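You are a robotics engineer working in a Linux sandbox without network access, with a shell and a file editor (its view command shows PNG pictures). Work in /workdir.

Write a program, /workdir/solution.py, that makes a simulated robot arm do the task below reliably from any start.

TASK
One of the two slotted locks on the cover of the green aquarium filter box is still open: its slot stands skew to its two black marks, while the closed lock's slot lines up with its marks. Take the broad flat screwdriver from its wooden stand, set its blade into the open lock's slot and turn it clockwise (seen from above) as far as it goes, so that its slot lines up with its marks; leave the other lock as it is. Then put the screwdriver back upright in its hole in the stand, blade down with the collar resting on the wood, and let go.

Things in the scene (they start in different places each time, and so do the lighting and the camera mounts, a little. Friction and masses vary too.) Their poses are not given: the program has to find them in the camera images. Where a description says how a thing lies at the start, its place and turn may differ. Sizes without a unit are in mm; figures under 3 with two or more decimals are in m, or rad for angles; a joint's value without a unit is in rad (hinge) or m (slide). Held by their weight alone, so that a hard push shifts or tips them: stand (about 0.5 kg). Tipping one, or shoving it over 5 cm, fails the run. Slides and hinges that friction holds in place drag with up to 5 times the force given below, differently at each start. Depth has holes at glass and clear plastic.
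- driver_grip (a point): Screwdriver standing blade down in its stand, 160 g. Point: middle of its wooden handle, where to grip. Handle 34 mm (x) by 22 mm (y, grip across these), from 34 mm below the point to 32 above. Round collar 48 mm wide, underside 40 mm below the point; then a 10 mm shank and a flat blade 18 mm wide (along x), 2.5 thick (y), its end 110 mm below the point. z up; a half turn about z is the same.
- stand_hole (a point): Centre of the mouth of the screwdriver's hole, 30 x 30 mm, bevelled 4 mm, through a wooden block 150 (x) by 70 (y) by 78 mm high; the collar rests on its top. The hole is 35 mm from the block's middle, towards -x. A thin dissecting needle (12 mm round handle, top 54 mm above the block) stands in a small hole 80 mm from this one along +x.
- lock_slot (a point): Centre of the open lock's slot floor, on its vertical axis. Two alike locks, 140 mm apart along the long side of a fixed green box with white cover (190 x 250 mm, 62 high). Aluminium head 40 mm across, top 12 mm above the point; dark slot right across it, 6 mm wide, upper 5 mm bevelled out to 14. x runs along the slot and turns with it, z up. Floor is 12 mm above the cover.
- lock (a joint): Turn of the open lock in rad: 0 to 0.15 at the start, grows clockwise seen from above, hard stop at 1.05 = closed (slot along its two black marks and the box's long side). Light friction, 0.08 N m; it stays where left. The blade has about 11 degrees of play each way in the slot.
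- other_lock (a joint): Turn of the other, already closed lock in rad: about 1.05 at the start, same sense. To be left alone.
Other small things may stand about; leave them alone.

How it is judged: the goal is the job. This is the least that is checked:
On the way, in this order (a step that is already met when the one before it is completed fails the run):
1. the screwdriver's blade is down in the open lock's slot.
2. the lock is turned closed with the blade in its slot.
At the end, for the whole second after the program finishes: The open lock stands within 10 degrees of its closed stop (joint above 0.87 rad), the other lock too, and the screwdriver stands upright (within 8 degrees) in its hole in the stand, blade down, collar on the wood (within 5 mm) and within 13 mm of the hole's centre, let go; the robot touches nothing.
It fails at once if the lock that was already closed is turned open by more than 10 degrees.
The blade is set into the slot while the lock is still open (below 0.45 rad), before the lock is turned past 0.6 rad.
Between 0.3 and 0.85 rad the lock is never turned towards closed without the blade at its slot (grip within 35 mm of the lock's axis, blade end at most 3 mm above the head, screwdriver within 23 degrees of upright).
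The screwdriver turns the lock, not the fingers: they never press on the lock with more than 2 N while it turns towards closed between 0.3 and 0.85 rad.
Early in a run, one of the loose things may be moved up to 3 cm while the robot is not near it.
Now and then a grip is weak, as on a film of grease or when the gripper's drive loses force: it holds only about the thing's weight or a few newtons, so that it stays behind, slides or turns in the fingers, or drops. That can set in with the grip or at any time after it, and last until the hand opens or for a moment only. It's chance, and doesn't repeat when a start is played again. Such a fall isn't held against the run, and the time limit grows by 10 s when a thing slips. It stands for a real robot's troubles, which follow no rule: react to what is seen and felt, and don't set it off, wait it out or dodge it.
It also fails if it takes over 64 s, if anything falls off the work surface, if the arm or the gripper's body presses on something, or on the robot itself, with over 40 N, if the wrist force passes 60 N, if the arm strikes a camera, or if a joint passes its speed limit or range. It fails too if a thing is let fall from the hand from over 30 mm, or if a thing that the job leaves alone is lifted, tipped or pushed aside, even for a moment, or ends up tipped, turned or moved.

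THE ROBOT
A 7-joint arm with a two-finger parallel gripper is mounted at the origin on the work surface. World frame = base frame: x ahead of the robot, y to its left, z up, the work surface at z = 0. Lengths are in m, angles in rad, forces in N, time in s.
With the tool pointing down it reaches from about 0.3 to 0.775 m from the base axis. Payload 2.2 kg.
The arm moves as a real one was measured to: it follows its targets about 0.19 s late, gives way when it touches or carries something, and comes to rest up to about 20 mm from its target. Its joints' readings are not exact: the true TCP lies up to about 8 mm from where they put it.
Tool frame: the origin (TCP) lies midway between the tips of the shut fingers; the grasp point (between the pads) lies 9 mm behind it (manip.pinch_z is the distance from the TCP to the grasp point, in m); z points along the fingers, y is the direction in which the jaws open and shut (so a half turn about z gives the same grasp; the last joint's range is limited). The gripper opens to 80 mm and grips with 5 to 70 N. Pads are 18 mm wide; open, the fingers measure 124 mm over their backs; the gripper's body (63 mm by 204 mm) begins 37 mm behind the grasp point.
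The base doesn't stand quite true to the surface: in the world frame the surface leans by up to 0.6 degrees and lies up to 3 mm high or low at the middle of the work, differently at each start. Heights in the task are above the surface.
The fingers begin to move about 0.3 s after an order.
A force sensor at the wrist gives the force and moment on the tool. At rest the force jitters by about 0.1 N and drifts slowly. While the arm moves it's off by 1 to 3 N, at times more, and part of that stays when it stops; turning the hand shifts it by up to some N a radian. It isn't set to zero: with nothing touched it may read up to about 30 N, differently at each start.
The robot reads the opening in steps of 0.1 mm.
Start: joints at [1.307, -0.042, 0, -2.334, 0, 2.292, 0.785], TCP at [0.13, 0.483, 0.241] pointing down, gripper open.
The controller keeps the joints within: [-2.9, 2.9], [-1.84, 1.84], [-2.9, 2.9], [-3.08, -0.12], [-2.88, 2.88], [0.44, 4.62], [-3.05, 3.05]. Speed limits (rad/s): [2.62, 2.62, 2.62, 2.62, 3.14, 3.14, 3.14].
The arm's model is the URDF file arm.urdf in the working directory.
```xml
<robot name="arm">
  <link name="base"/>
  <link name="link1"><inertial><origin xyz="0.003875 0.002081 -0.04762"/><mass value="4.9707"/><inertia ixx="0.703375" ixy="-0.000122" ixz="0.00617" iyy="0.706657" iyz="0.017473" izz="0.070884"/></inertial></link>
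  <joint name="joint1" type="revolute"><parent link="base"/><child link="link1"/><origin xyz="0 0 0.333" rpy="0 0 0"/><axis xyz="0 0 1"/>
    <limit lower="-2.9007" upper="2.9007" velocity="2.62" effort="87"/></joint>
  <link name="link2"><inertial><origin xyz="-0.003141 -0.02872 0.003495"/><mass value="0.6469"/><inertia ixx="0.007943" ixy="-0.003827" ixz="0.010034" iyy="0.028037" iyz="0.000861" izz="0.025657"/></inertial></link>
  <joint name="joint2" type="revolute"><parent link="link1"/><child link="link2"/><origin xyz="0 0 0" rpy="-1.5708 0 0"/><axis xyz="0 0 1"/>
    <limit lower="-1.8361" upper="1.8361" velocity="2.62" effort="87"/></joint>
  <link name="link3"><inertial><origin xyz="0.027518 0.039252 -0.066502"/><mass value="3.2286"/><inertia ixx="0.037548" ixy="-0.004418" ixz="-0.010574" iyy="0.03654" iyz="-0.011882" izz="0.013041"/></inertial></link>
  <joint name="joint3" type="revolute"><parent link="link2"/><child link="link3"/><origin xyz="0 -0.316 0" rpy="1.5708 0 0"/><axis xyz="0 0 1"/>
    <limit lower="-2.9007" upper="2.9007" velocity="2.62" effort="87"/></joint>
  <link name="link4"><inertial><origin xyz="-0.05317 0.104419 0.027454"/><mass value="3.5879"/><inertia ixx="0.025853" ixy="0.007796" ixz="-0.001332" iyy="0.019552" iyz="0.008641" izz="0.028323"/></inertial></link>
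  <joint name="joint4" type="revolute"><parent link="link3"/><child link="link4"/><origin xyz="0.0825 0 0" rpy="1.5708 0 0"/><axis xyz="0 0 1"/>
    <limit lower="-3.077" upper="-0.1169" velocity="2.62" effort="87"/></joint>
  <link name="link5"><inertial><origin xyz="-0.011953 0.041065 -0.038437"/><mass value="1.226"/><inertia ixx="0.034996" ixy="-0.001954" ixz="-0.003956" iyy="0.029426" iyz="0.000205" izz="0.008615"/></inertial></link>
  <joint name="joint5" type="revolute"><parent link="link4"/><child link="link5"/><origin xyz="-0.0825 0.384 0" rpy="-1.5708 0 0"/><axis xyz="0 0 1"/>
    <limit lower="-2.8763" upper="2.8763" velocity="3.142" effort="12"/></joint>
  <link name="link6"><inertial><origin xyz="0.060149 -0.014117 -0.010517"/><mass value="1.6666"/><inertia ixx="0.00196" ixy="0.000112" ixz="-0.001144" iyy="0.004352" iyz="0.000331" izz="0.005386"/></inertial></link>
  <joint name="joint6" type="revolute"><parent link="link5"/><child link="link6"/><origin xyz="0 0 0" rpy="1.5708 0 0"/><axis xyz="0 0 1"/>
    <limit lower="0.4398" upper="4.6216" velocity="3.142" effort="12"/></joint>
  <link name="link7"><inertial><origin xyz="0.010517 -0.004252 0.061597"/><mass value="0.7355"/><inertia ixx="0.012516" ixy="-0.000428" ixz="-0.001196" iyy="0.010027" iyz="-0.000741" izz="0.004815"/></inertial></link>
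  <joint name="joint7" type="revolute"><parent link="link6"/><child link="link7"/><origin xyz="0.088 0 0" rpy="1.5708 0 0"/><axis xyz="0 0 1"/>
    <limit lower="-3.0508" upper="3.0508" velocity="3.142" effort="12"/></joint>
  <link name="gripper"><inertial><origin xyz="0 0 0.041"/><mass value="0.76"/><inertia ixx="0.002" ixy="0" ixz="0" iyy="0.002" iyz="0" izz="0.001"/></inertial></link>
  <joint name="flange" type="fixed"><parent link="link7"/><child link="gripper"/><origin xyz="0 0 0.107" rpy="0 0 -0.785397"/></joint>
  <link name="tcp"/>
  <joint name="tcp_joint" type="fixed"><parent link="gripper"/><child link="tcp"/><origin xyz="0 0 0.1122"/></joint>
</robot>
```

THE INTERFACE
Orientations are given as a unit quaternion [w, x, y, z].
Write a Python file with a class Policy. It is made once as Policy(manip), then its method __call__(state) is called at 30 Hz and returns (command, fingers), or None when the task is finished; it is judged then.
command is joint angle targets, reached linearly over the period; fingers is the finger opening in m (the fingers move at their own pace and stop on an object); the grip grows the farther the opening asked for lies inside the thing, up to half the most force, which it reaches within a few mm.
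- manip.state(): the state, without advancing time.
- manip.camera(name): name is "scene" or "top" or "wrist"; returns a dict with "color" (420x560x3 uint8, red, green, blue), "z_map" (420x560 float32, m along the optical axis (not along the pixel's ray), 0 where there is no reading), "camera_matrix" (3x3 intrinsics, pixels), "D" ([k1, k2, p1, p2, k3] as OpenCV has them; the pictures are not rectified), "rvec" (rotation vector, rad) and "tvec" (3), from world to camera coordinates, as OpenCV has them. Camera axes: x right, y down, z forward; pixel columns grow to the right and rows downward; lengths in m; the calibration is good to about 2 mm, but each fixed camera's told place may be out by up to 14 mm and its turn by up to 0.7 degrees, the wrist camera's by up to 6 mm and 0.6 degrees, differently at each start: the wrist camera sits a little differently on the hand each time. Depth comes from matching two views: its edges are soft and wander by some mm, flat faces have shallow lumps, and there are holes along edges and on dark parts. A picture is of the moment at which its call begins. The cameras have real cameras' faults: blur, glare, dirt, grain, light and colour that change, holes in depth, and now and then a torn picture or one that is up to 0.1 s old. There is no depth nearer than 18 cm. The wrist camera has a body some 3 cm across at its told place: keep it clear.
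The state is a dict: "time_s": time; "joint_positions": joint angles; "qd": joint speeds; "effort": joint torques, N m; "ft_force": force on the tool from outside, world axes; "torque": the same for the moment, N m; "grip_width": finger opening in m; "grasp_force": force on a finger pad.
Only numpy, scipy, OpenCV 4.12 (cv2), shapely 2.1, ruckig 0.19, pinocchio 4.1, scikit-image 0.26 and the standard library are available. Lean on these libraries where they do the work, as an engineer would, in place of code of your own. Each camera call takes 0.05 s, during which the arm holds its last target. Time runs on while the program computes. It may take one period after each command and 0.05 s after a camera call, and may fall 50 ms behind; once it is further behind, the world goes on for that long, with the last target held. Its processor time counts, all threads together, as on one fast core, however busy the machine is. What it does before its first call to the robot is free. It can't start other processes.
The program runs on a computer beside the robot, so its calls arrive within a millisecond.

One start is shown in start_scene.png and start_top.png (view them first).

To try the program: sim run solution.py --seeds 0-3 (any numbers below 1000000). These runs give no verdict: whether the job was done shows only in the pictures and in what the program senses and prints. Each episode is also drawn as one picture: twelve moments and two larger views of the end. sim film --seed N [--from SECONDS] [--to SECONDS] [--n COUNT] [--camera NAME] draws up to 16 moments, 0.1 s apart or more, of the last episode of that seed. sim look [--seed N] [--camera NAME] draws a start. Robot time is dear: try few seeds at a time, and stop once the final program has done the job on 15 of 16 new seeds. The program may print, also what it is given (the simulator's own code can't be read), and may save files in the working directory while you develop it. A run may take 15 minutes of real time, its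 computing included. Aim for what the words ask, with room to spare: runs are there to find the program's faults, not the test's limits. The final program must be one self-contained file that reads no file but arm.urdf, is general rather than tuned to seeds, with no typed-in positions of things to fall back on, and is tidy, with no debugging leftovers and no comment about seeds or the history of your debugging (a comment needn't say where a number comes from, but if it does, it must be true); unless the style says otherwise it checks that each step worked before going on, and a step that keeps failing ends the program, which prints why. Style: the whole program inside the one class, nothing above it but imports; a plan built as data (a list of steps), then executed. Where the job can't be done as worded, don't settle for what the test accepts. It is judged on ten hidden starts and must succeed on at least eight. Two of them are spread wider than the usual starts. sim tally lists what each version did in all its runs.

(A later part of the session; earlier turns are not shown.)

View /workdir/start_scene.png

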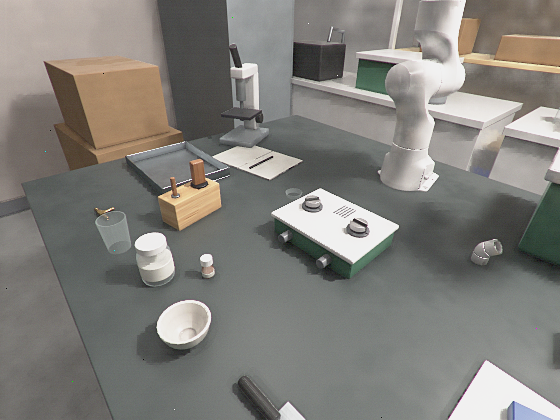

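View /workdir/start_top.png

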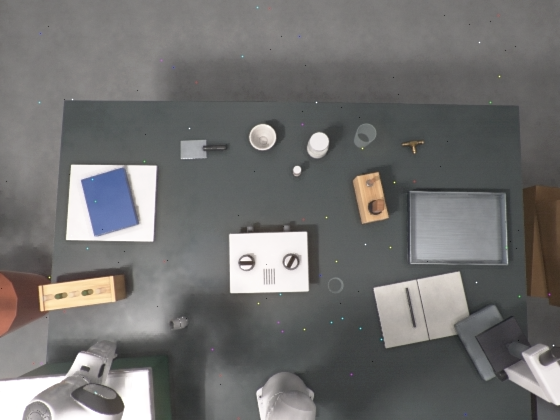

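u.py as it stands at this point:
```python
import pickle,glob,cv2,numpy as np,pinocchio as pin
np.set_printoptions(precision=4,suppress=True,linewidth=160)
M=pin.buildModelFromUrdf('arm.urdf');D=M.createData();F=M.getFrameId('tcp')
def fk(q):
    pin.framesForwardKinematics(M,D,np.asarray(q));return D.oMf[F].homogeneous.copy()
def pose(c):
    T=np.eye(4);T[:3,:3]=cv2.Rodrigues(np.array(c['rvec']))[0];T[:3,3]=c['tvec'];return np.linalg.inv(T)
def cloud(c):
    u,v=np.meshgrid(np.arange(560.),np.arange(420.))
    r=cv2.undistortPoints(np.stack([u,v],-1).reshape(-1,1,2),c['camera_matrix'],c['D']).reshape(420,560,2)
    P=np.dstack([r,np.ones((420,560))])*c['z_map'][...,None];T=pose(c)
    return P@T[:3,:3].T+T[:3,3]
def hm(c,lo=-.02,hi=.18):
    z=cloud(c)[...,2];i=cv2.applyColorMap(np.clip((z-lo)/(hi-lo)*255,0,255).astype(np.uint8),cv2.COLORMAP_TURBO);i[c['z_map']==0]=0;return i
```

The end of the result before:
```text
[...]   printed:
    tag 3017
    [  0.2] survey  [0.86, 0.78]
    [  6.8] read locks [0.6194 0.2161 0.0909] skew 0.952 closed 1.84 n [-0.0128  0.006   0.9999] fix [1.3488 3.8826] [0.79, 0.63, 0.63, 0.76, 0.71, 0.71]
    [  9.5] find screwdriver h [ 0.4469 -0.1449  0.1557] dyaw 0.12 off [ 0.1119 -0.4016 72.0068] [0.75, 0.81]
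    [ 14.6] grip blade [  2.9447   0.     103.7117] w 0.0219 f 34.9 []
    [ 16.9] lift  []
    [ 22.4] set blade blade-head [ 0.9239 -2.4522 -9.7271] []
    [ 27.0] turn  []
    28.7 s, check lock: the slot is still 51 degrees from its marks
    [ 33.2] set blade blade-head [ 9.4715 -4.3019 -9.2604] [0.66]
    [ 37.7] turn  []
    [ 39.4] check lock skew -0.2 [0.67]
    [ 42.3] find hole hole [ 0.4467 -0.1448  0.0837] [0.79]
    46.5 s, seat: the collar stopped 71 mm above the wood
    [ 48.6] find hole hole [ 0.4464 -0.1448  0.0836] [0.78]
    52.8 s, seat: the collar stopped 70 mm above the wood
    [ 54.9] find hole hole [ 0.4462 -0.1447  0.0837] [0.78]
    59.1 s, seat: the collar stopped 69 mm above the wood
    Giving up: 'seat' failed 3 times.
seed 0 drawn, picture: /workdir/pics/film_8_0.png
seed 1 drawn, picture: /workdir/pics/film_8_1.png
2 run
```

```bash
cd /workdir; cat > show.py <<'E'
from u import *
import sys
log,pics=pickle.load(open(f'd/run_{sys.argv[1]}.pkl','rb'))
if len(sys.argv)>2 and sys.argv[2]=='log':
    a,b,k=map(float,sys.argv[3:6])
    for l in [l for l in log if a<=l['time_s']<=b][::int(k)]:
        T=fk(l['joint_positions']);yaw=np.arctan2(T[1,0],T[0,0]);g=l['goal']
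        print('%.2f'%l['time_s'],l['step'][:6],g[2:].round(3),((T[:3,3]-g[:3])*1e3).round(1),'%.3f'%((yaw-g[3]+np.pi)%(2*np.pi)-np.pi),((l['joint_positions']-l['q'])*1e3).round(0),l['ft_force'].round(1),l['torque'].round(2),'%.4f %.0f'%(l['grip_width'],l['grasp_force']),int(l['free']))
else:
    ps=[p for p in pics if p['name']=='wrist']
    sel=[ps[int(i)] for i in sys.argv[2].split(',')] if len(sys.argv)>2 else ps[2:14]
    im=[]
    for p in sel:
        i=p['image']['color'][...,::-1].copy();cv2.putText(i,'%s %.1f'%(p['step'],p['t']),(5,20),0,.6,(0,0,255),2);im.append(i)
    while len(im)%3: im.append(im[0]*0)
    cv2.imwrite(f'm_{sys.argv[1]}.png',np.vstack([np.hstack(im[i:i+3]) for i in range(0,len(im),3)]))
E
python3 show.py 11679; python3 show.py 3017; python3 show.py 11679 log 9 24 4
```

View /workdir/m_11679.png

View /workdir/m_3017.png

```text
9.02 find s [0.27 0.27] [-2.7 -5.1 -0. ] -0.013 [-6. -1. -4. -1.  0. -1.  4.] [  3.9   5.6 -11.7] [ 0.01 -0.14 -0.06] 0.0799 0 1
9.15 find s [0.27 0.27] [-3.  -6.2  0.2] -0.011 [-8. -1. -4. -0.  0. -1. -0.] [  4.3   5.9 -11.8] [ 0.03 -0.15 -0.08] 0.0799 0 1
9.33 grip [0.27 0.27] [1.1 2.2 0.6] 0.007 [ 1. -1.  3.  1.  0. -1. -3.] [  5.    6.5 -12.1] [ 0.09 -0.17 -0.05] 0.0799 0 1
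9.47 grip [0.266 0.26 ] [4.8 9.4 5. ] 0.029 [ 11.  -4.   7.   8.   0. -11. -11.] [  5.    6.8 -11.8] [ 0.15 -0.2  -0.05] 0.0799 0 1
9.60 grip [0.25  0.223] [ 6.3  9.6 18.1] 0.052 [ 15. -14.   4.  32.   0. -50. -34.] [  5.7   6.6 -10.3] [ 0.15 -0.24 -0.03] 0.0799 0 1
9.73 grip [0.224 0.163] [ 3.7  3.9 32.5] 0.074 [  13.  -26.   -4.   58.    0. -104.  -65.] [  4.7   6.  -11.1] [ 0.04 -0.2  -0.05] 0.0799 0 1
9.87 grip [0.2   0.106] [ 2.5 -0.6 37.1] 0.079 [   8.  -35.   -7.   62.    0. -119.  -78.] [  4.1   5.5 -11.4] [-0.01 -0.17 -0.04] 0.0799 0 1
10.00 grip [0.186 0.074] [ 0.8 -0.7 24. ] 0.060 [  7. -23.  -7.  43.   0. -90. -60.] [  4.2   6.5 -12.5] [-0.01 -0.17 -0.05] 0.0799 0 1
10.13 grip [0.184 0.068] [-1.3  1.4  2.5] 0.029 [  8.   4.  -6.  21.   0. -46. -28.] [  5.1   6.5 -13.7] [ 0.06 -0.21 -0.06] 0.0799 0 1
10.27 grip [0.184 0.068] [-1.8  2.7 -9.7] 0.011 [  7.  22.  -5.  12.   0. -21.  -8.] [  4.    6.  -13.9] [ 0.08 -0.16 -0.06] 0.0799 0 1
10.40 grip [0.184 0.068] [ 1.2  1.6 -6.2] 0.005 [  7.  18.  -3.  12.   0. -10.  -2.] [  4.6   6.5 -12. ] [ 0.06 -0.21 -0.03] 0.0799 0 1
10.53 grip [0.184 0.068] [3.  0.5 1.1] 0.003 [ 5.  6. -2. 12.  0. -9. -0.] [  4.7   5.8 -11.5] [ 0.07 -0.16 -0.03] 0.0799 0 1
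10.67 grip [0.184 0.068] [ 3.9 -0.5  6.2] 0.002 [ 3. -3. -1. 12.  0. -9. -0.] [  5.1   5.7 -11. ] [ 0.06 -0.18 -0.03] 0.0799 0 1
10.80 grip [0.184 0.068] [ 3.8 -1.   7. ] 0.001 [ 2. -5. -1. 12.  0. -9. -0.] [  4.5   5.9 -11.3] [ 0.08 -0.17 -0.03] 0.0799 0 1
10.93 grip [0.184 0.068] [ 1.4 -0.2  4.5] 0.001 [ 1. -5. -0.  6.  0. -9. -0.] [  4.8   5.7 -12.1] [ 0.07 -0.16 -0.03] 0.0799 0 1
11.07 grip [0.184 0.068] [-2.6  1.6 -0.3] 0.000 [ 1. -4. -0. -4.  0. -9. -0.] [  4.6   6.1 -12.1] [ 0.07 -0.14 -0.05] 0.0799 0 1
11.20 grip [0.184 0.068] [-4.4  2.4 -4.2] 0.000 [ 0.  0.  0. -8.  0. -7. -0.] [  4.2   6.3 -12.6] [ 0.08 -0.14 -0.04] 0.0799 0 1
11.33 grip [0.184 0.068] [-1.5  0.9 -2.9] 0.000 [ 0.  1.  0. -6.  0.  5. -0.] [  3.6   6.1 -12.5] [ 0.1  -0.11 -0.04] 0.0799 0 1
11.47 grip [0.184 0.068] [ 3.5 -1.6  1.9] 0.000 [ 0.  1.  0.  4.  0. 10. -0.] [  4.7   5.8 -12.2] [ 0.06 -0.15 -0.02] 0.0799 0 1
11.60 grip [0.184 0.068] [ 4.8 -2.3  3.4] 0.000 [ 0.  1.  0.  8.  0. 10. -0.] [  4.5   6.3 -11.8] [ 0.11 -0.13 -0.03] 0.0799 0 1
11.73 grip [0.184 0.068] [ 1.8 -0.9  1.3] -0.000 [-0.  1.  0.  4.  0.  2. -0.] [  5.5   5.4 -11.2] [ 0.05 -0.2  -0.04] 0.0799 0 1
11.87 grip [0.18  0.068] [-3.2  1.5 -0. ] -0.000 [-0. -5.  0. -6.  0. -8. -0.] [  4.1   6.1 -12.4] [ 0.09 -0.14 -0.02] 0.0799 0 1
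12.00 grip [0.169 0.068] [-5.3  2.6  7.4] -0.000 [ -0. -21.   0.  -6.   0. -30.  -0.] [  4.8   5.9 -12. ] [ 0.06 -0.18 -0.05] 0.0799 0 1
12.13 grip [0.157 0.068] [-5.   2.5 16. ] -0.000 [ -0. -36.   0.  -2.   0. -49.  -0.] [  4.7   6.  -11.5] [ 0.07 -0.18 -0.04] 0.0799 0 1
12.27 grip [0.145 0.068] [-4.2  2.1 19.6] 0.000 [ -0. -42.   0.  -2.   0. -52.  -0.] [  4.    6.5 -11.7] [ 0.07 -0.15 -0.02] 0.0799 0 1
12.40 grip [0.133 0.068] [-3.6  1.9 19.4] 0.000 [ -0. -42.   0.  -2.   0. -50.  -0.] [  4.    6.3 -12.4] [ 0.07 -0.18 -0.04] 0.0799 0 1
12.53 grip [0.124 0.068] [-2.8  1.5 15.7] 0.000 [ -0. -34.   0.  -2.   0. -41.  -0.] [  4.5   7.1 -11.7] [ 0.06 -0.18 -0.04] 0.0799 0 1
12.67 grip [0.122 0.068] [-1.3  0.8  7.7] 0.000 [ -0. -17.   0.  -2.   0. -18.  -0.] [  4.3   5.9 -12.6] [ 0.07 -0.16 -0.03] 0.0799 0 1
12.80 grip [0.122 0.068] [ 0.5 -0.1  2.6] 0.000 [-0. -6.  0. -2.  0.  2. -0.] [  4.8   6.5 -12.5] [ 0.1  -0.14 -0.05] 0.0799 0 1
12.93 grip [0.122 0.068] [ 2.8 -1.2  3.8] 0.000 [-0. -4.  0.  2.  0.  5. -0.] [  4.7   5.8 -11.8] [ 0.07 -0.15 -0.03] 0.0799 0 1
13.07 grip [0.122 0.068] [ 4.1 -1.9  5. ] 0.000 [-0. -4.  0.  5.  0.  5. -0.] [  4.9   6.2 -11.7] [ 0.08 -0.13 -0.04] 0.0799 0 1
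13.20 grip [0.122 0.068] [ 2.7 -1.2  2.8] 0.000 [-0. -1.  0.  5.  0.  2. -0.] [  4.8   5.8 -11. ] [ 0.05 -0.17 -0.04] 0.0799 0 1
13.33 grip [0.122 0.068] [-1.6  0.9 -3.4] 0.000 [-0.  5.  0. -1.  0. -2. -0.] [  4.2   6.1 -11.8] [ 0.08 -0.15 -0.04] 0.0799 0 1
13.47 grip [0.122 0.068] [-4.6  2.4 -7.7] 0.000 [-0.  9.  0. -6.  0. -2. -0.] [  3.8   6.6 -12.8] [ 0.09 -0.11 -0.05] 0.0799 0 1
13.60 grip [0.122 0.068] [-2.   1.1 -4.2] 0.000 [-0.  6.  0. -1.  0. -2. -0.] [  4.2   6.3 -13. ] [ 0.09 -0.12 -0.05] 0.0799 0 1
13.73 grip [0.122 0.068] [ 5.9 -2.9  7. ] -0.000 [-0. -3.  0. 14.  0. -2. -0.] [  5.    6.1 -11.3] [ 0.07 -0.18 -0.04] 0.0799 0 1
13.87 grip [0.122 0.068] [ 8.7 -4.3 12.7] -0.000 [ -0. -10.   0.  17.   0.  -2.  -0.] [  4.6   6.  -10.1] [ 0.06 -0.17 -0.01] 0.0799 0 1
14.00 grip [0.122 0.068] [ 3.3 -1.7  6.8] -0.000 [-0. -8.  0.  5.  0. -2. -0.] [  4.9   6.5 -10.8] [ 0.08 -0.16 -0.03] 0.0799 0 1
14.13 grip [0.122 0.068] [-3.2  1.5 -2.9] -0.000 [-0.  0.  0. -6.  0. -2. -0.] [  4.2   6.4 -12.3] [ 0.09 -0.12 -0.04] 0.0799 0 1
14.27 grip [0.122 0.068] [-4.8  2.4 -7.2] -0.000 [-0.  7.  0. -8.  0. -1. -0.] [  4.    6.1 -12.6] [ 0.09 -0.13 -0.05] 0.0799 0 0
14.40 grip [0.122 0.068] [ 0.4 -0.3 -3.3] -0.000 [-0.  7.  0.  0.  0.  8. -0.] [  5.1   5.2 -11.7] [ 0.06 -0.19 -0.05] 0.0799 0 0
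14.53 grip [0.122 0.068] [ 5.7 -2.8  1.7] -0.000 [-0.  7.  0. 12.  0.  9. -0.] [  4.9   6.  -11.2] [ 0.06 -0.16 -0.02] 0.0799 0 0
14.67 grip [0.122 0.068] [ 6.9 -3.5  2.9] -0.000 [-0.  7.  0. 15.  0.  9. -0.] [  4.7   5.9 -12. ] [ 0.07 -0.16 -0.04] 0.0738 0 0
14.80 grip [0.122 0.068] [ 6.9 -3.4  2.9] -0.000 [-0.  7.  0. 15.  0.  9. -0.] [  4.6   5.9 -12.3] [ 0.09 -0.14 -0.03] 0.0609 0 0
14.93 grip [0.122 0.068] [ 6.9 -3.5  2.9] -0.000 [-0.  7.  0. 15.  0.  9. -0.] [  4.6   6.  -12.2] [ 0.08 -0.12 -0.04] 0.0477 0 0
15.07 grip [0.122 0.068] [ 6.9 -3.4  2.9] -0.000 [-0.  7.  0. 15.  0.  9. -0.] [  4.6   6.  -12.1] [ 0.08 -0.13 -0.03] 0.0344 0 0
15.20 grip [0.122 0.068] [ 6.9 -3.4  2.9] -0.000 [-0.  7.  0. 15.  0.  9. -0.] [  5.1   5.7 -12.3] [ 0.01 -0.22  0.01] 0.0219 35 0
15.33 lift [0.122 0.068] [ 6.9 -3.4  2.8] -0.000 [-0.  7.  0. 15.  0.  9. -0.] [  4.4   5.8 -12. ] [ 0.05 -0.12 -0.04] 0.0219 35 0
15.47 lift [0.126 0.068] [ 6.9 -3.5 -1.1] -0.000 [-0. 14.  0. 15.  0. 17. -0.] [  4.5   5.7 -12.6] [ 0.04 -0.12 -0.04] 0.0219 35 0
15.60 lift [0.136 0.068] [  7.2  -3.6 -10.2] -0.000 [-0. 32.  0. 14.  0. 37. -0.] [  4.7   5.7 -14. ] [ 0.11 -0.13 -0.01] 0.0219 35 0
15.73 lift [0.147 0.068] [  7.9  -3.9 -16.1] -0.000 [-0. 43.  0. 12.  0. 55. -0.] [  5.4   6.1 -13.9] [ 0.08 -0.16 -0.03] 0.0219 35 0
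15.87 lift [0.152 0.068] [  8.   -4.  -11.1] -0.000 [-0. 34.  0. 12.  0. 46. -0.] [  4.9   6.7 -13.9] [ 0.12 -0.12 -0.02] 0.0219 35 0
16.00 lift [0.152 0.068] [ 8.  -4.  -0.3] 0.000 [-0. 13.  0. 12.  0. 26. -0.] [  4.4   6.1 -12.6] [ 0.1  -0.13 -0.03] 0.0219 35 1
16.13 lift [0.152 0.068] [ 7.4 -3.7  5.6] 0.000 [-0.  1.  0. 12.  0. 14. -0.] [  4.9   6.  -12.4] [ 0.06 -0.2  -0.02] 0.0219 35 1
16.27 lift [0.152 0.068] [ 1.  -0.5  0.8] -0.000 [-0.  1.  0.  3.  0. -0. -0.] [  4.6   5.9 -13.4] [ 0.11 -0.17 -0.03] 0.0219 35 1
16.40 lift [0.152 0.068] [-3.8  2.1 -4.1] 0.000 [-0.  1.  1. -9.  0. -0. -0.] [  5.    6.  -13.9] [ 0.14 -0.54 -0.04] 0.0219 35 1
16.53 lift [0.152 0.068] [-4.2  2.3 -4.5] 0.000 [ -0.   1.   1. -10.   0.  -0.  -0.] [  4.6   6.7 -14.2] [ 0.15 -0.23 -0.05] 0.0219 35 1
16.67 lift [0.152 0.068] [-0.   0.3 -0.2] 0.000 [-0.  0.  1. -0.  0. -0. -0.] [  4.5   6.2 -13.4] [ 0.03 -0.18 -0.05] 0.0219 35 1
16.80 lift [0.152 0.068] [ 3.7 -1.6  4.2] 0.000 [-0. -1.  1.  8.  0. -0. -0.] [  5.2   6.  -13.4] [ 0.04 -0.2  -0.03] 0.0219 35 1
16.98 lift [0.152 0.068] [ 2.  -0.8  2.4] 0.000 [-0. -1.  1.  4.  0.  0. -0.] [  5.5   5.7 -12.7] [ 0.02 -0.25 -0.03] 0.0219 35 1
17.12 lift [0.159 0.068] [ -3.7   2.1 -10.1] 0.000 [ -0.  11.   1. -12.   0.  15.  -0.] [  4.3   6.5 -13.6] [ 0.1  -0.13 -0.03] 0.0219 35 1
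17.25 lift [0.178 0.068] [ -3.1   1.8 -28.1] 0.000 [ -0.  43.   1. -19.   0.  55.  -0.] [  3.7   6.  -14.8] [ 0.06 -0.11 -0.05] 0.0219 35 1
17.38 lift [0.204 0.068] [  3.2  -1.4 -41.6] 0.000 [ -0.  73.   1. -17.   0. 100.  -0.] [  5.    5.6 -15.2] [ 0.05 -0.22 -0.03] 0.0219 35 1
17.52 lift [0.231 0.068] [  6.4  -2.9 -45.4] 0.000 [ -0.  81.   1. -17.   0. 111.  -0.] [  5.    6.8 -15.4] [ 0.05 -0.17 -0.03] 0.0219 35 1
17.65 lift [0.255 0.068] [  6.9  -3.2 -40. ] 0.000 [ -0.  67.   1. -21.   0. 102.   0.] [  4.9   6.5 -14.2] [ 0.07 -0.17 -0.03] 0.0219 35 1
17.78 lift [0.268 0.068] [  5.5  -2.5 -23.3] 0.000 [ -0.  37.   1. -17.   0.  69.   0.] [  4.4   6.1 -12.6] [ 0.08 -0.15 -0.02] 0.0219 35 1
17.92 lift [0.27  0.068] [ 3.6 -1.6 -2.3] 0.000 [-0.  4.  1. -5.  0. 28.  0.] [  4.9   6.8 -12.2] [ 0.09 -0.14 -0.04] 0.0219 35 1
18.10 set bl [0.27  0.075] [-0.1 -1.3  8.1] -0.006 [ -3. -16.   1.  -3.   0.   3.   4.] [  4.4   5.9 -13.1] [ 0.07 -0.15 -0.02] 0.0219 35 1
18.23 set bl [0.27  0.144] [ -6.1 -11.4   2.3] -0.075 [-23.  -5.   1.  -1.   0.  -3.  53.] [  4.4   4.9 -13.4] [ 0.01 -0.22 -0.06] 0.0219 35 1
18.37 set bl [0.27  0.302] [ -9.7 -32.8  -5.4] -0.198 [-59.  26.   1.  23.   0. -10. 140.] [  4.3   4.8 -13.5] [-0.08 -0.15 -0.07] 0.0219 35 1
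18.50 set bl [0.27 0.51] [ -9.5 -56.   -8.4] -0.302 [-97.  53.   1.  53.   0. -19. 206.] [  3.6   4.4 -13.9] [-0.1  -0.17 -0.08] 0.0219 35 1
18.63 set bl [0.27 0.72] [ -5.1 -67.4  -8.8] -0.341 [-116.   67.    1.   70.    0.  -23.  227.] [  4.4   5.8 -14. ] [-0.09 -0.26 -0.08] 0.0219 35 1
18.77 set bl [0.27  0.931] [ -1.6 -66.9  -8.3] -0.350 [-117.   62.    2.   63.    0.  -21.  235.] [  4.6   5.9 -13.1] [ 0.02 -0.28 -0.08] 0.0219 35 1
18.90 set bl [0.27  1.141] [ -0.7 -63.   -6.8] -0.351 [-114.   45.    4.   44.    0.  -15.  241.] [  4.8   7.5 -13.8] [ 0.12 -0.29 -0.08] 0.0219 35 1
19.03 set bl [0.27  1.352] [ -2.  -61.3  -4.8] -0.352 [-113.   23.    4.   20.    0.   -8.  242.] [  3.5   7.3 -13.3] [ 0.14 -0.28 -0.09] 0.0219 35 1
19.17 set bl [0.27  1.562] [ -4.3 -61.6  -2.7] -0.353 [-114.   -0.    4.   -6.    0.   -1.  242.] [  2.9   6.8 -13.5] [ 0.16 -0.2  -0.09] 0.0219 35 1
19.30 set bl [0.27  1.773] [ -4.9 -62.6   0.4] -0.354 [-114.  -24.    4.  -31.    0.   11.  243.] [  2.8   6.9 -12.7] [ 0.15 -0.32 -0.09] 0.0219 35 1
19.43 set bl [0.27  1.982] [ -9.8 -61.7   0. ] -0.353 [-110.  -49.    4.  -65.    0.   19.  247.] [  2.8   7.4 -13.7] [ 0.19 -0.24 -0.09] 0.0219 35 1
19.57 set bl [0.27  2.149] [-14.6 -50.2  -0.5] -0.311 [-86. -66.   4. -90.   0.  29. 229.] [  2.9   6.9 -13.9] [ 0.23 -0.21 -0.07] 0.0219 35 1
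19.70 set bl [0.27 2.23] [-16.4 -28.9  -0.6] -0.200 [-47. -66.   4. -93.   0.  35. 157.] [  2.6   7.7 -14. ] [ 0.33 -0.21 -0.03] 0.0219 35 1
19.83 set bl [0.27  2.241] [-14.5  -8.3  -1.6] -0.080 [-12. -47.   4. -70.   0.  29.  72.] [  2.    8.2 -14.1] [ 0.42 -0.21 -0.03] 0.0219 35 1
19.97 set bl [0.268 2.241] [-10.4  -0.7  -1.1] -0.025 [ -1. -28.   4. -42.   0.  14.  28.] [  2.4   7.6 -13.2] [ 0.35 -0.22 -0.05] 0.0219 35 1
20.10 set bl [0.255 2.241] [-6.4 -3.4 10.1] -0.013 [ -1. -30.  -2. -13.   0. -20.  10.] [  2.6   6.7 -13.8] [ 0.24 -0.2  -0.05] 0.0219 35 1
20.23 set bl [0.233 2.241] [-4.1 -8.4 27.8] -0.013 [ -3. -46.  -9.  14.   0. -69.   1.] [  2.    6.  -12.5] [ 0.17 -0.23 -0.06] 0.0219 35 1
20.37 set bl [0.214 2.241] [-5.  -8.9 29.7] -0.008 [ -5. -48.  -8.  21.   0. -91.  -5.] [  2.4   5.4 -12.1] [ 0.13 -0.26 -0.08] 0.0219 35 1
20.50 set bl [0.207 2.241] [-5.8 -3.1 12.8] 0.002 [ -3. -23.   1.  11.   0. -61.  -6.] [  2.    6.5 -13.9] [ 0.24 -0.29 -0.07] 0.0219 35 1
20.63 set bl [0.206 2.241] [-4.6  3.5 -1.5] 0.012 [  2.   4.   5.   7.   0. -27.  -5.] [  4.8   7.8 -11.6] [ 0.49 -0.59 -0.04] 0.0219 35 1
20.77 set bl [0.206 2.241] [-4.1  4.5 -2.3] 0.012 [  4.   5.   5.   6.   0. -21.  -4.] [  2.1   7.3 -14.1] [ 0.28 -0.24 -0.06] 0.0219 35 1
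20.90 set bl [0.206 2.241] [-0.8  1.1 -1.3] 0.003 [  4.   5.  -1.   6.   0. -11.  -1.] [  2.3   7.3 -14. ] [ 0.3  -0.23 -0.06] 0.0219 35 1
21.03 set bl [0.206 2.241] [ 2.2 -6.2 -0.7] -0.010 [-3.  5. -8.  6.  0. -5. -0.] [  2.6   6.7 -13.7] [ 0.2  -0.27 -0.06] 0.0219 35 1
21.17 set bl [0.206 2.241] [  3.5 -10.   -0.3] -0.017 [-9.  4. -8.  6.  0. -3. -0.] [  2.8   5.9 -13.3] [ 0.1  -0.27 -0.07] 0.0219 35 1
21.30 set bl [0.206 2.241] [ 2.5 -4.5  0.1] -0.008 [-8.  4. -0.  6.  0. -2. -0.] [  2.1   7.1 -13.8] [ 0.18 -0.22 -0.08] 0.0219 35 1
21.43 set bl [0.206 2.241] [0.3 5.  0.4] 0.008 [ 1.  3.  7.  6.  0. -2. -0.] [  2.4   7.9 -13.7] [ 0.31 -0.22 -0.06] 0.0219 35 1
21.57 set bl [0.206 2.241] [-0.5  8.6  0.6] 0.013 [ 7.  3.  7.  6.  0. -2.  1.] [  2.6   7.7 -13.9] [ 0.32 -0.21 -0.04] 0.0219 35 1
21.70 set bl [0.206 2.241] [0.6 3.8 0.6] 0.004 [ 6.  3.  0.  6.  0. -2.  2.] [  2.2   7.2 -13.4] [ 0.28 -0.19 -0.07] 0.0219 35 1
21.83 set bl [0.206 2.241] [ 2.8 -5.5  0.6] -0.011 [-3.  3. -7.  6.  0. -2.  2.] [  3.1   6.6 -13.1] [ 0.16 -0.25 -0.07] 0.0219 35 1
21.97 set bl [0.206 2.241] [ 3.7 -9.7  0.6] -0.019 [-9.  3. -8.  6.  0. -2.  2.] [  2.6   6.1 -13.3] [ 0.12 -0.26 -0.05] 0.0219 35 1
22.10 set bl [0.206 2.241] [ 2.4 -3.7  0.6] -0.009 [-7.  3.  1.  6.  0. -2.  2.] [  2.7   5.7 -13. ] [ 0.15 -0.24 -0.04] 0.0219 35 1
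22.28 set bl [0.203 2.241] [-0.9  9.8  3.9] 0.014 [  7.  -2.   9.   8.   0. -10.   2.] [  2.4   7.8 -13.2] [ 0.33 -0.22 -0.04] 0.0219 35 1
22.42 set bl [0.199 2.241] [-3.9  9.7  4. ] 0.015 [ 10.  -7.   7.   3.   0. -17.   2.] [  2.2   8.2 -13.3] [ 0.38 -0.22 -0.05] 0.0219 35 1
22.55 set bl [0.196 2.241] [-2.4  1.8  3.5] 0.002 [  4. -10.  -0.  -4.   0.  -7.   2.] [  4.3   9.2 -11.4] [ 1.12 -0.87 -0.06] 0.0219 35 0
22.68 set bl [0.193 2.241] [ 1.  -3.4  4.3] -0.007 [-4. -9. -2. -2.  0. -0.  1.] [  5.3   9.1 -12.7] [ 1.13 -1.15 -0.06] 0.0219 35 0
22.82 set bl [0.189 2.241] [ 2.  -4.6  3.7] -0.010 [-6. -6. -2. -1.  0.  1.  1.] [  5.7   9.6 -12.6] [ 0.94 -1.14 -0.08] 0.0219 35 0
22.95 set bl [0.189 2.241] [ 2.4 -4.8  2.9] -0.010 [-6. -5. -3. -1.  0.  4.  1.] [ 3.3  8.8 -6.4] [ 0.77 -0.42 -0.06] 0.0219 35 0
23.08 set bl [0.189 2.241] [ 2.4 -4.8  2.9] -0.010 [-6. -5. -3. -1.  0.  4.  1.] [ 3.2  8.7 -6.5] [ 0.76 -0.42 -0.09] 0.0219 35 0
23.27 set bl [0.191 2.241] [ 2.4 -4.8  1.6] -0.010 [-6. -3. -3. -1.  0.  7.  1.] [ 3.3  8.7 -6.5] [ 0.77 -0.42 -0.07] 0.0219 35 0
23.40 set bl [0.198 2.241] [ 2.5 -4.8 -5.4] -0.010 [-6.  8. -3. -6.  0. 23.  1.] [  3.3   8.7 -10.9] [ 0.77 -0.46 -0.06] 0.0219 35 0
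23.53 set bl [0.21  2.241] [  3.9  -5.3 -14. ] -0.011 [ -6.  22.  -4. -13.   0.  49.   1.] [  2.6   7.4 -14.6] [ 0.25 -0.17 -0.05] 0.0219 35 0
23.67 set bl [0.219 2.241] [  6.5  -6.4 -13.8] -0.013 [ -6.  22.  -6. -14.   0.  60.   1.] [  1.7   6.9 -14. ] [ 0.22 -0.19 -0.06] 0.0219 35 0
23.80 set bl [0.222 2.241] [ 7.  -6.9 -4. ] -0.014 [-7.  7. -7. -8.  0. 43.  0.] [  3.1   7.1 -13.5] [ 0.21 -0.19 -0.05] 0.0219 35 0
23.93 set bl [0.222 2.241] [ 6.5 -7.   6.1] -0.014 [ -7. -10.  -7.  -5.   0.  26.   0.] [  3.    7.1 -13.1] [ 0.23 -0.16 -0.04] 0.0219 35 1
```

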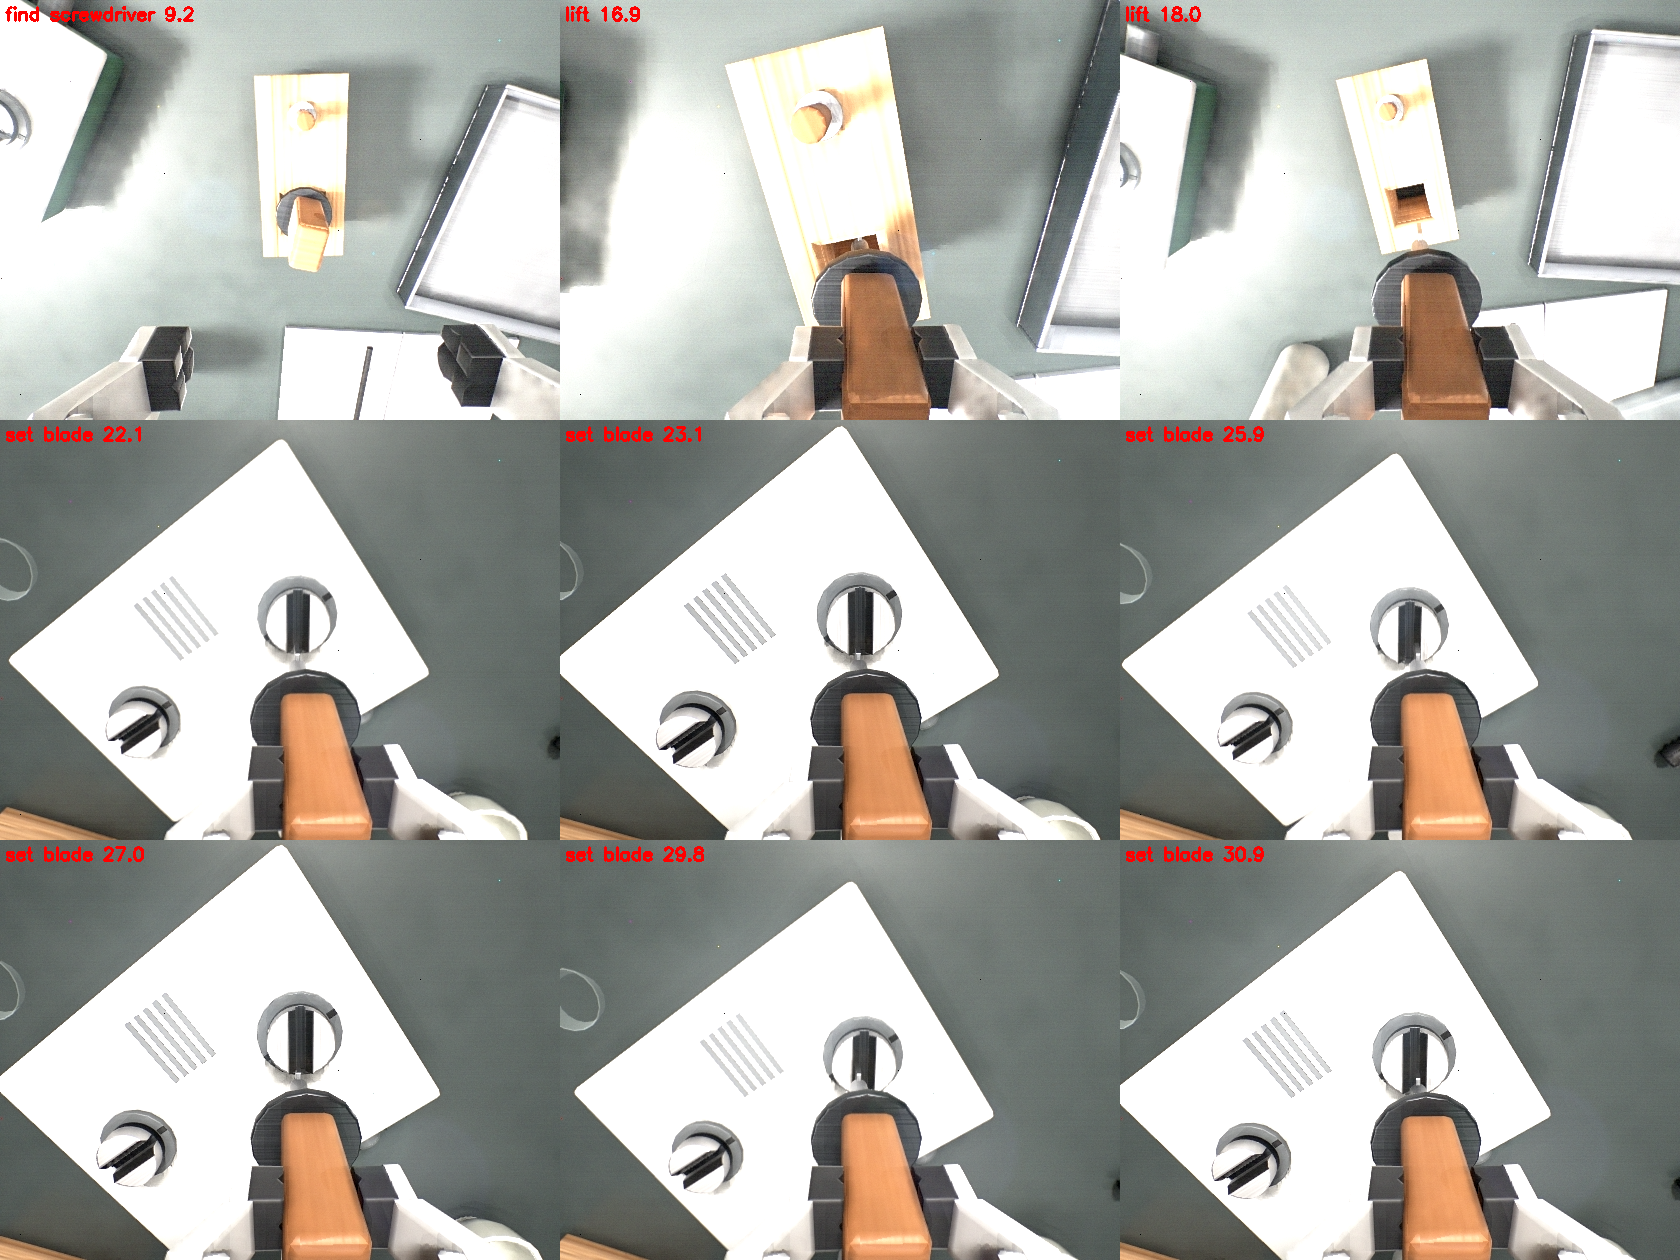

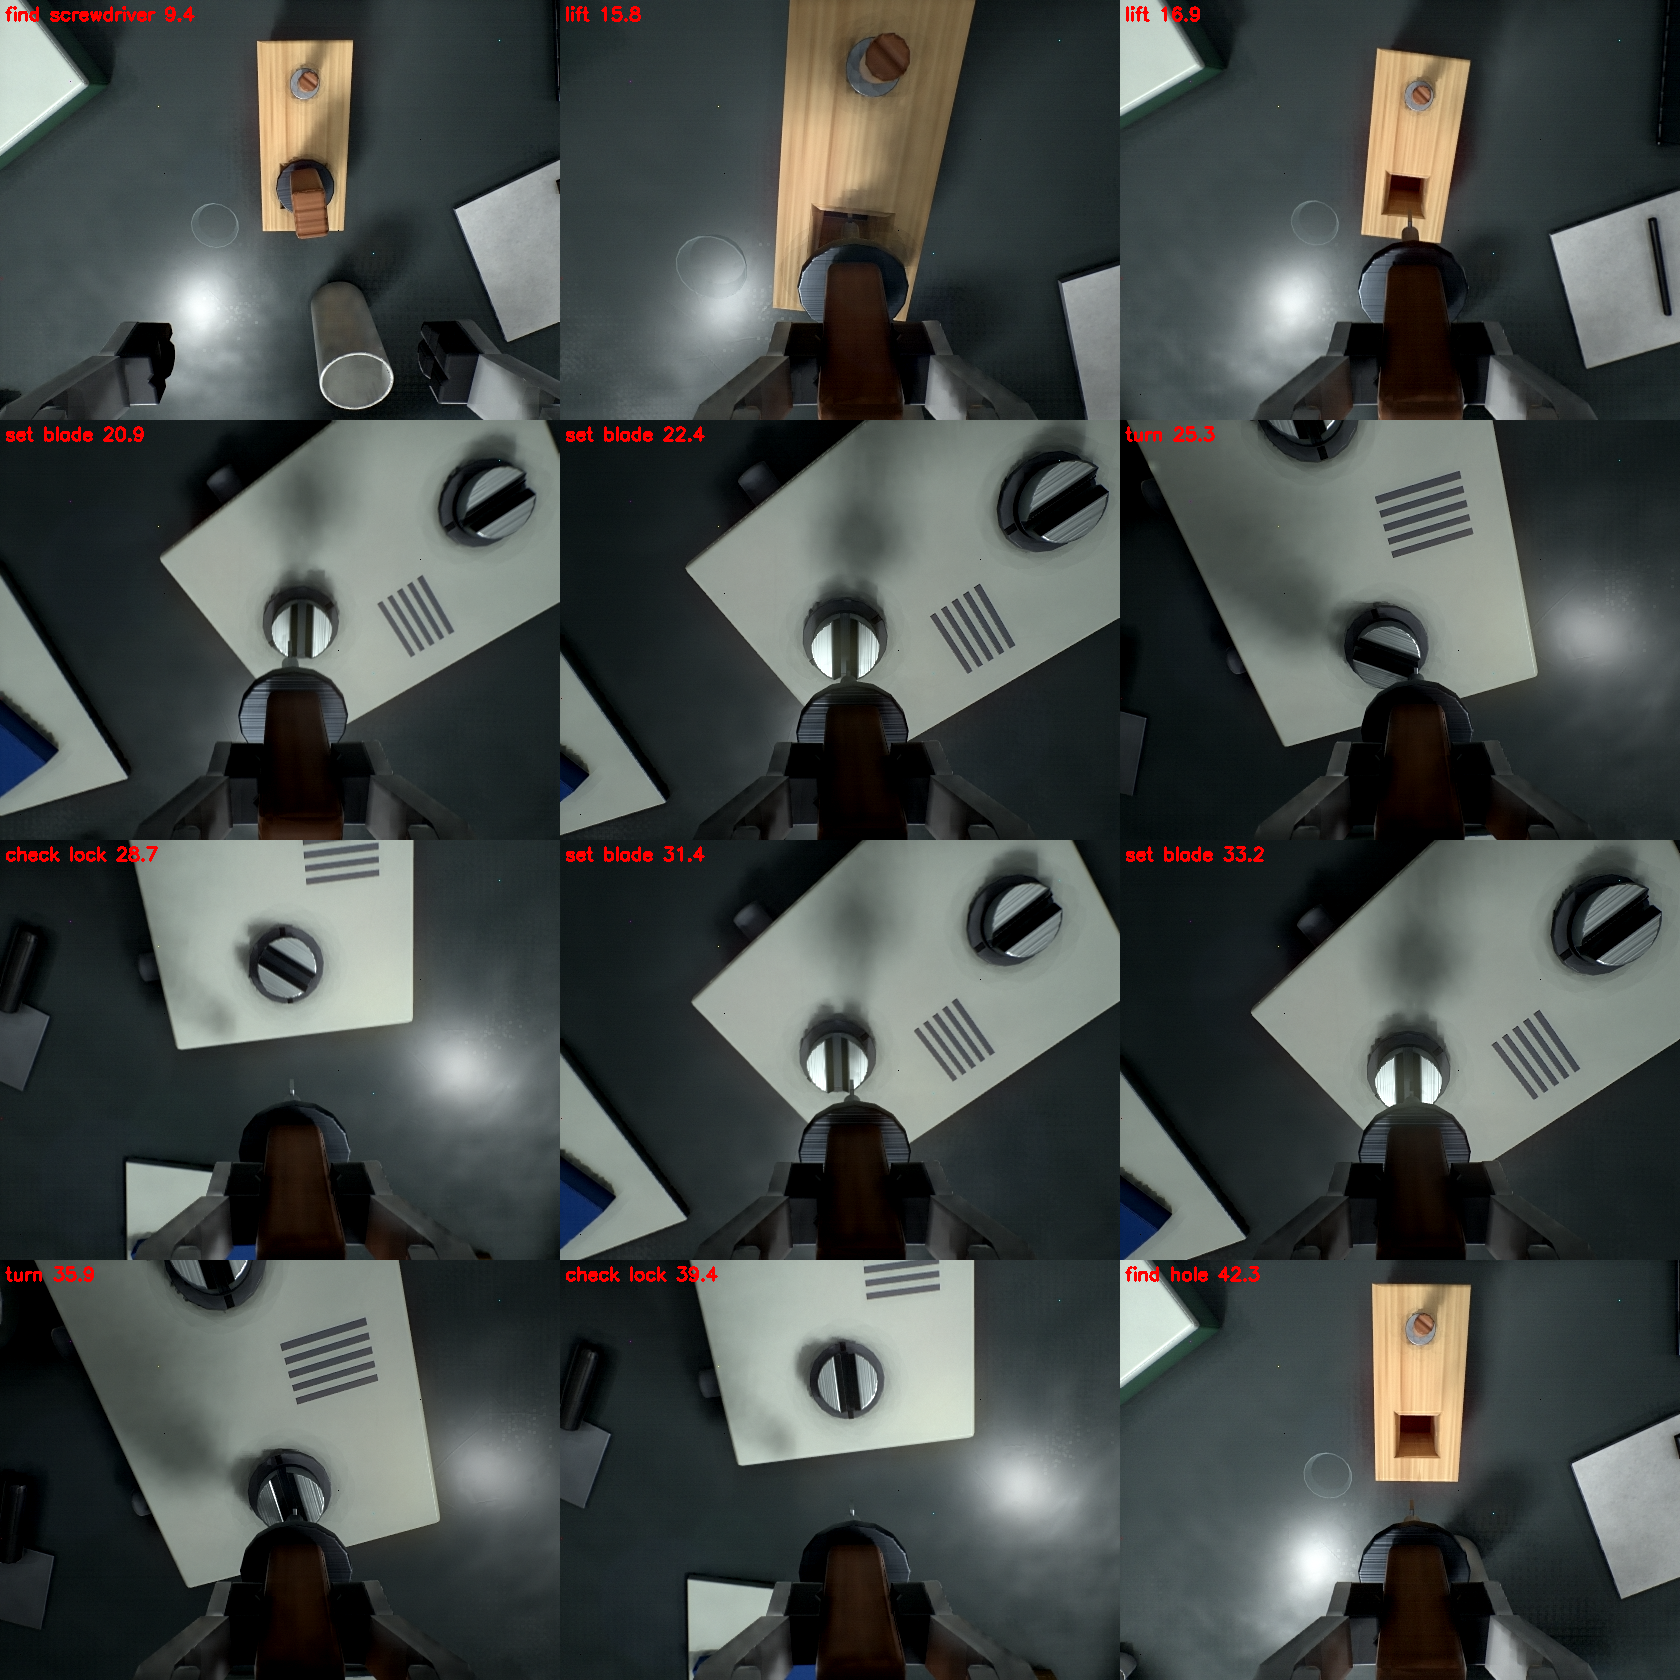

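```bash
cd /workdir; cat > id.py <<'E'
from u import *
from scipy.signal import savgol_filter
def load():
    out=[]
    for f in sorted(glob.glob('d/ex*')):
        log,_=pickle.load(open(f,'rb'));out.append([dict(l[0],cmd=(l[1]+l[2]).clip(-3.05,3.05)) for l in log])
    for f in ('d/run_11679.pkl','d/run_3017.pkl'):
        log,_=pickle.load(open(f,'rb'));out.append([l for l in log if l['time_s']<14.3])
    return out
if __name__=='__main__':
  for log in load():
    t=np.array([l['time_s'] for l in log]);q,qd,c,ef=[np.array([l[k] for l in log]) for k in('joint_positions','qd','cmd','effort')]
    qdd=np.gradient(qd,t,axis=0)
    g=np.array([pin.computeGeneralizedGravity(M,D,x).copy() for x in q]);dyn=np.array([pin.rnea(M,D,*x).copy() for x in zip(q,qd,qdd)])-g
    print()
    for j in range(7):
        best=None
        for d in np.arange(0,.2,.01):
            e=np.interp(t-d,t+1/30,c[:,j])-q[:,j]
            A=np.c_[e,qd[:,j],np.ones(len(t))];y=ef[:,j]-g[:,j]
            w=np.linalg.lstsq(A,y,rcond=None)[0];r=np.std(A@w-y)
            if best is None or r<best[0]:best=(r,d,w)
        A=np.c_[dyn[:,j],np.tanh(qd[:,j]/.01),qd[:,j],qdd[:,j],np.ones(len(t))];w=np.linalg.lstsq(A,y,rcond=None)[0]
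        print(j+1,'std %.3f res %.3f d %.2f'%(np.std(y),*best[:2]),best[2],'| dyn',w,'%.3f'%np.std(A@w-y))
E
python3 id.py
```

```text

1 std 0.843 res 0.353 d 0.00 [ 71.0138 -12.1718   0.1648] | dyn [ 1.069   0.944  -0.545   0.0633 -0.2225] 0.540
2 std 0.962 res 0.528 d 0.04 [ 58.7553 -10.472   -1.0034] | dyn [ 1.0486  1.0893 -0.5258  0.1934 -1.0946] 0.526
3 std 0.763 res 0.577 d 0.19 [38.7268 41.9252 -0.0551] | dyn [  0.9126   1.5425 -30.746    0.3648   0.263 ] 0.451
4 std 0.732 res 0.489 d 0.06 [36.3504 -4.9908  0.6525] | dyn [ 1.1061  0.9526 -0.7455  0.0211  1.0733] 0.477
5 std 0.137 res 0.131 d 0.13 [-415.8477    5.6447   -0.044 ] | dyn [   0.9374    7.0677 -701.2057   -0.0391    0.0162] 0.136
6 std 0.442 res 0.184 d 0.15 [30.0124 -1.0885  0.2005] | dyn [-1.2657  0.4227  1.1986 -0.1339 -0.3752] 0.366
7 std 0.389 res 0.298 d 0.04 [ 5.1743 -0.6884 -0.0359] | dyn [ 0.3974  0.4608 -0.0305  0.0353  0.0245] 0.240

1 std 0.875 res 0.380 d 0.00 [ 66.2374 -11.2618   0.1238] | dyn [ 1.1408  0.9857 -0.5039  0.0278 -0.1035] 0.563
2 std 1.192 res 0.521 d 0.02 [ 51.874  -10.0665  -0.7555] | dyn [ 1.0278  1.4024 -0.03    0.3266 -1.1076] 0.639
3 std 0.784 res 0.599 d 0.19 [43.6038 29.9324 -0.0421] | dyn [ 0.9858  1.0484 -6.3787  0.3013  0.2589] 0.483
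4 std 0.800 res 0.492 d 0.08 [29.9755 -4.9618  0.7846] | dyn [ 1.0431  0.9201 -0.4953  0.0591  0.9221] 0.568
5 std 0.178 res 0.165 d 0.00 [629.5927 -29.2209   0.1345] | dyn [   1.6984  -36.6979 3631.0798   -0.1294    0.0261] 0.177
6 std 0.737 res 0.164 d 0.14 [29.3459 -1.325   0.2038] | dyn [ 1.213   1.2398 -1.1206  0.075  -0.017 ] 0.516
7 std 0.411 res 0.324 d 0.05 [ 6.3851 -0.8886 -0.0124] | dyn [-0.0409  0.4903 -0.048   0.0376  0.0715] 0.285

1 std 1.445 res 0.664 d 0.02 [ 92.6694 -14.8283   0.2415] | dyn [ 0.9903  0.7657 -0.4326  0.1578 -0.4072] 0.301
2 std 1.483 res 0.920 d 0.04 [58.0434 -9.8791 -0.8181] | dyn [ 0.905   1.2109 -0.28    0.3832 -1.7614] 0.538
3 std 1.414 res 1.030 d 0.00 [73.2998 13.3174 -0.5173] | dyn [ 1.0872  0.943  -4.7075 -0.06    0.1874] 0.358
4 std 1.118 res 0.829 d 0.06 [34.2803 -4.6989  0.5198] | dyn [0.9754 1.0096 0.055  0.0576 0.3512] 0.394
5 std 0.127 res 0.122 d 0.00 [-19.2806 -12.4865  -0.0265] | dyn [  1.0462  -5.4244 520.1308  -0.0652   0.0004] 0.125
6 std 0.687 res 0.282 d 0.11 [26.079  -1.0778  0.0541] | dyn [ 0.9696  0.8157 -0.1008  0.041  -0.0229] 0.383
7 std 0.381 res 0.209 d 0.08 [12.4316 -1.3162  0.025 ] | dyn [ 2.1189  0.4222 -0.0007  0.0312  0.0816] 0.217

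1 std 1.561 res 0.694 d 0.02 [103.1869 -16.7      0.3158] | dyn [ 1.0259  0.8198 -0.1387  0.1397 -0.0975] 0.334
2 std 1.609 res 0.980 d 0.04 [ 63.4256 -12.0079  -0.607 ] | dyn [ 0.9771  1.2495 -0.2162  0.3856 -1.5097] 0.591
3 std 1.434 res 1.081 d 0.00 [63.1855 15.1574 -0.2293] | dyn [ 1.0035  0.8561 -1.9068  0.0556  0.2153] 0.389
4 std 1.131 res 0.952 d 0.07 [29.8241 -4.5562  0.6946] | dyn [ 0.9886  0.9921 -0.0934  0.0473  0.5734] 0.353
5 std 0.385 res 0.125 d 0.15 [38.7565 10.5895  0.0035] | dyn [ 2.3401  0.76   11.0991 -0.1446  0.0356] 0.351
6 std 0.637 res 0.323 d 0.10 [22.7739 -1.2903  0.1189] | dyn [ 1.1085  0.7353 -0.0078  0.0711  0.1032] 0.361
7 std 0.359 res 0.142 d 0.08 [16.6162 -1.6997 -0.0878] | dyn [ 2.2144  0.4842 -0.053   0.032   0.033 ] 0.164
```

```bash
cd /workdir; cat > id2.py <<'E'
from id import *
FG=M.getFrameId('gripper')
for log in load():
    t=np.array([l['time_s'] for l in log]);q,qd,c,ef=[np.array([l[k] for l in log]) for k in('joint_positions','qd','cmd','effort')]
    g=np.array([pin.computeGeneralizedGravity(M,D,x).copy() for x in q]);y=(ef-g).ravel()
    best=None
    for fr in(FG,F):
      J=np.array([pin.computeFrameJacobian(M,D,x,fr,pin.LOCAL_WORLD_ALIGNED) for x in q])
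      for d in np.arange(0,.14,.01):
        e=np.stack([np.interp(t-d,t+1/30,c[:,j]) for j in range(7)],1)-q
        cols=[]
        for v in(e,-qd):
            for j in range(7): cols.append((v*np.eye(7)[j]).ravel())
            for s in(slice(0,3),slice(3,6)): cols.append(np.einsum('nij,nik,nk->nj',J[:,s],J[:,s],v).ravel())
        for j in range(7): cols.append(np.tile(np.eye(7)[j],len(t)))
        A=np.array(cols).T;w=np.linalg.lstsq(A,y,rcond=None)[0];r=np.std(A@w-y)
        if best is None or r<best[0]:best=(r,d,fr==F,w,(A@w-y).reshape(-1,7).std(0))
    print(best[:3],best[4]);w=best[3];print(w[:9].round(1),w[9:18].round(1),w[18:].round(2))
    yy=ef-g
    qdd=np.gradient(qd,t,axis=0);dyn=np.array([pin.rnea(M,D,*x).copy() for x in zip(q,qd,qdd)])-g
    for j in range(7):
        m=abs(qd[:,j])>.015
        if m.sum()>20:
            A=np.c_[np.sign(qd[:,j]),qd[:,j],qdd[:,j],np.ones(len(t))][m];z=(yy-dyn)[m,j];w=np.linalg.lstsq(A,z,rcond=None)[0];print('  ',j+1,w.round(2),np.std(A@w-z).round(2))
E
python3 id2.py
```

```text
(np.float64(0.16606053746958252), np.float64(0.07), False) [0.1512 0.1264 0.1519 0.1214 0.1048 0.0884 0.3124]
[ 39.4  38.6  46.9  22.  -51.5  31.3   2.9 365.4   2.7] [  5.1   8.1   2.2   5.  -18.3   3.    0.1  34.1   0.5] [-0.17 -0.07 -0.12 -0.02 -0.01  0.03 -0.03]
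   1 [ 0.79 -0.3   0.14 -0.19] 0.06
   2 [ 1.    0.52  0.26 -1.75] 0.27
   3 [ 0.7  -0.62  0.22  0.08] 0.08
   4 [ 1.06 -0.45  0.07  0.57] 0.24
   6 [0.55 0.88 0.05 0.02] 0.18
   7 [ 0.44 -0.02  0.03  0.  ] 0.03
(np.float64(0.17356509908931547), np.float64(0.07), False) [0.1554 0.1232 0.1516 0.1313 0.1131 0.0954 0.3308]
[ 37.8  41.   52.4  17.4 544.5  33.8   3.3 366.5   3.2] [ 5.   8.3  3.3  4.5 14.2  3.4  0.2 33.6  0.6] [-0.06  0.04 -0.04  0.14  0.11  0.08  0.01]
   1 [ 0.8  -0.14  0.19 -0.06] 0.12
   2 [ 1.18  0.42  0.36 -1.52] 0.27
   3 [0.71 2.65 0.28 0.15] 0.07
   4 [ 0.81 -0.32  0.07  0.7 ] 0.17
   6 [ 1.05 -0.48  0.06  0.05] 0.2
   7 [ 0.46 -0.03  0.03  0.01] 0.03
(np.float64(0.13877018430358357), np.float64(0.07), False) [0.1437 0.1196 0.124  0.1317 0.0787 0.0807 0.2333]
[ 43.   33.4  42.7  22.1  22.7  28.2   4.1 383.8   8.1] [  5.4   7.1   2.3   5.2 -20.2   2.3   0.4  35.5   1.1] [-0.17 -0.07 -0.11 -0.07  0.02 -0.03  0.06]
   1 [ 0.78 -0.26  0.15 -0.23] 0.07
   2 [ 1.17 -0.23  0.27 -1.69] 0.17
   3 [ 0.76 -0.8   0.16  0.05] 0.09
   4 [0.94 0.15 0.05 0.49] 0.17
   6 [ 0.79  0.04  0.05 -0.04] 0.14
   7 [ 0.45 -0.02  0.03 -0.02] 0.04
(np.float64(0.10908758314523558), np.float64(0.07), False) [0.1387 0.1435 0.1189 0.151  0.0286 0.0699 0.0285]
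[ 39.1  30.9  59.5  22.6  35.5  25.1  10.4 384.3  12.8] [ 5.3  6.9  6.6  5.2  1.6  2.   1.1 34.7  1.7] [-0.02  0.07 -0.05 -0.   -0.   -0.05 -0.07]
   1 [ 0.77 -0.12  0.18 -0.13] 0.12
   2 [ 1.21 -0.14  0.35 -1.47] 0.29
   3 [0.71 0.47 0.11 0.14] 0.12
   4 [ 0.96 -0.03  0.04  0.56] 0.22
   6 [0.75 0.08 0.06 0.  ] 0.1
   7 [ 0.45 -0.03  0.03 -0.01] 0.02
```

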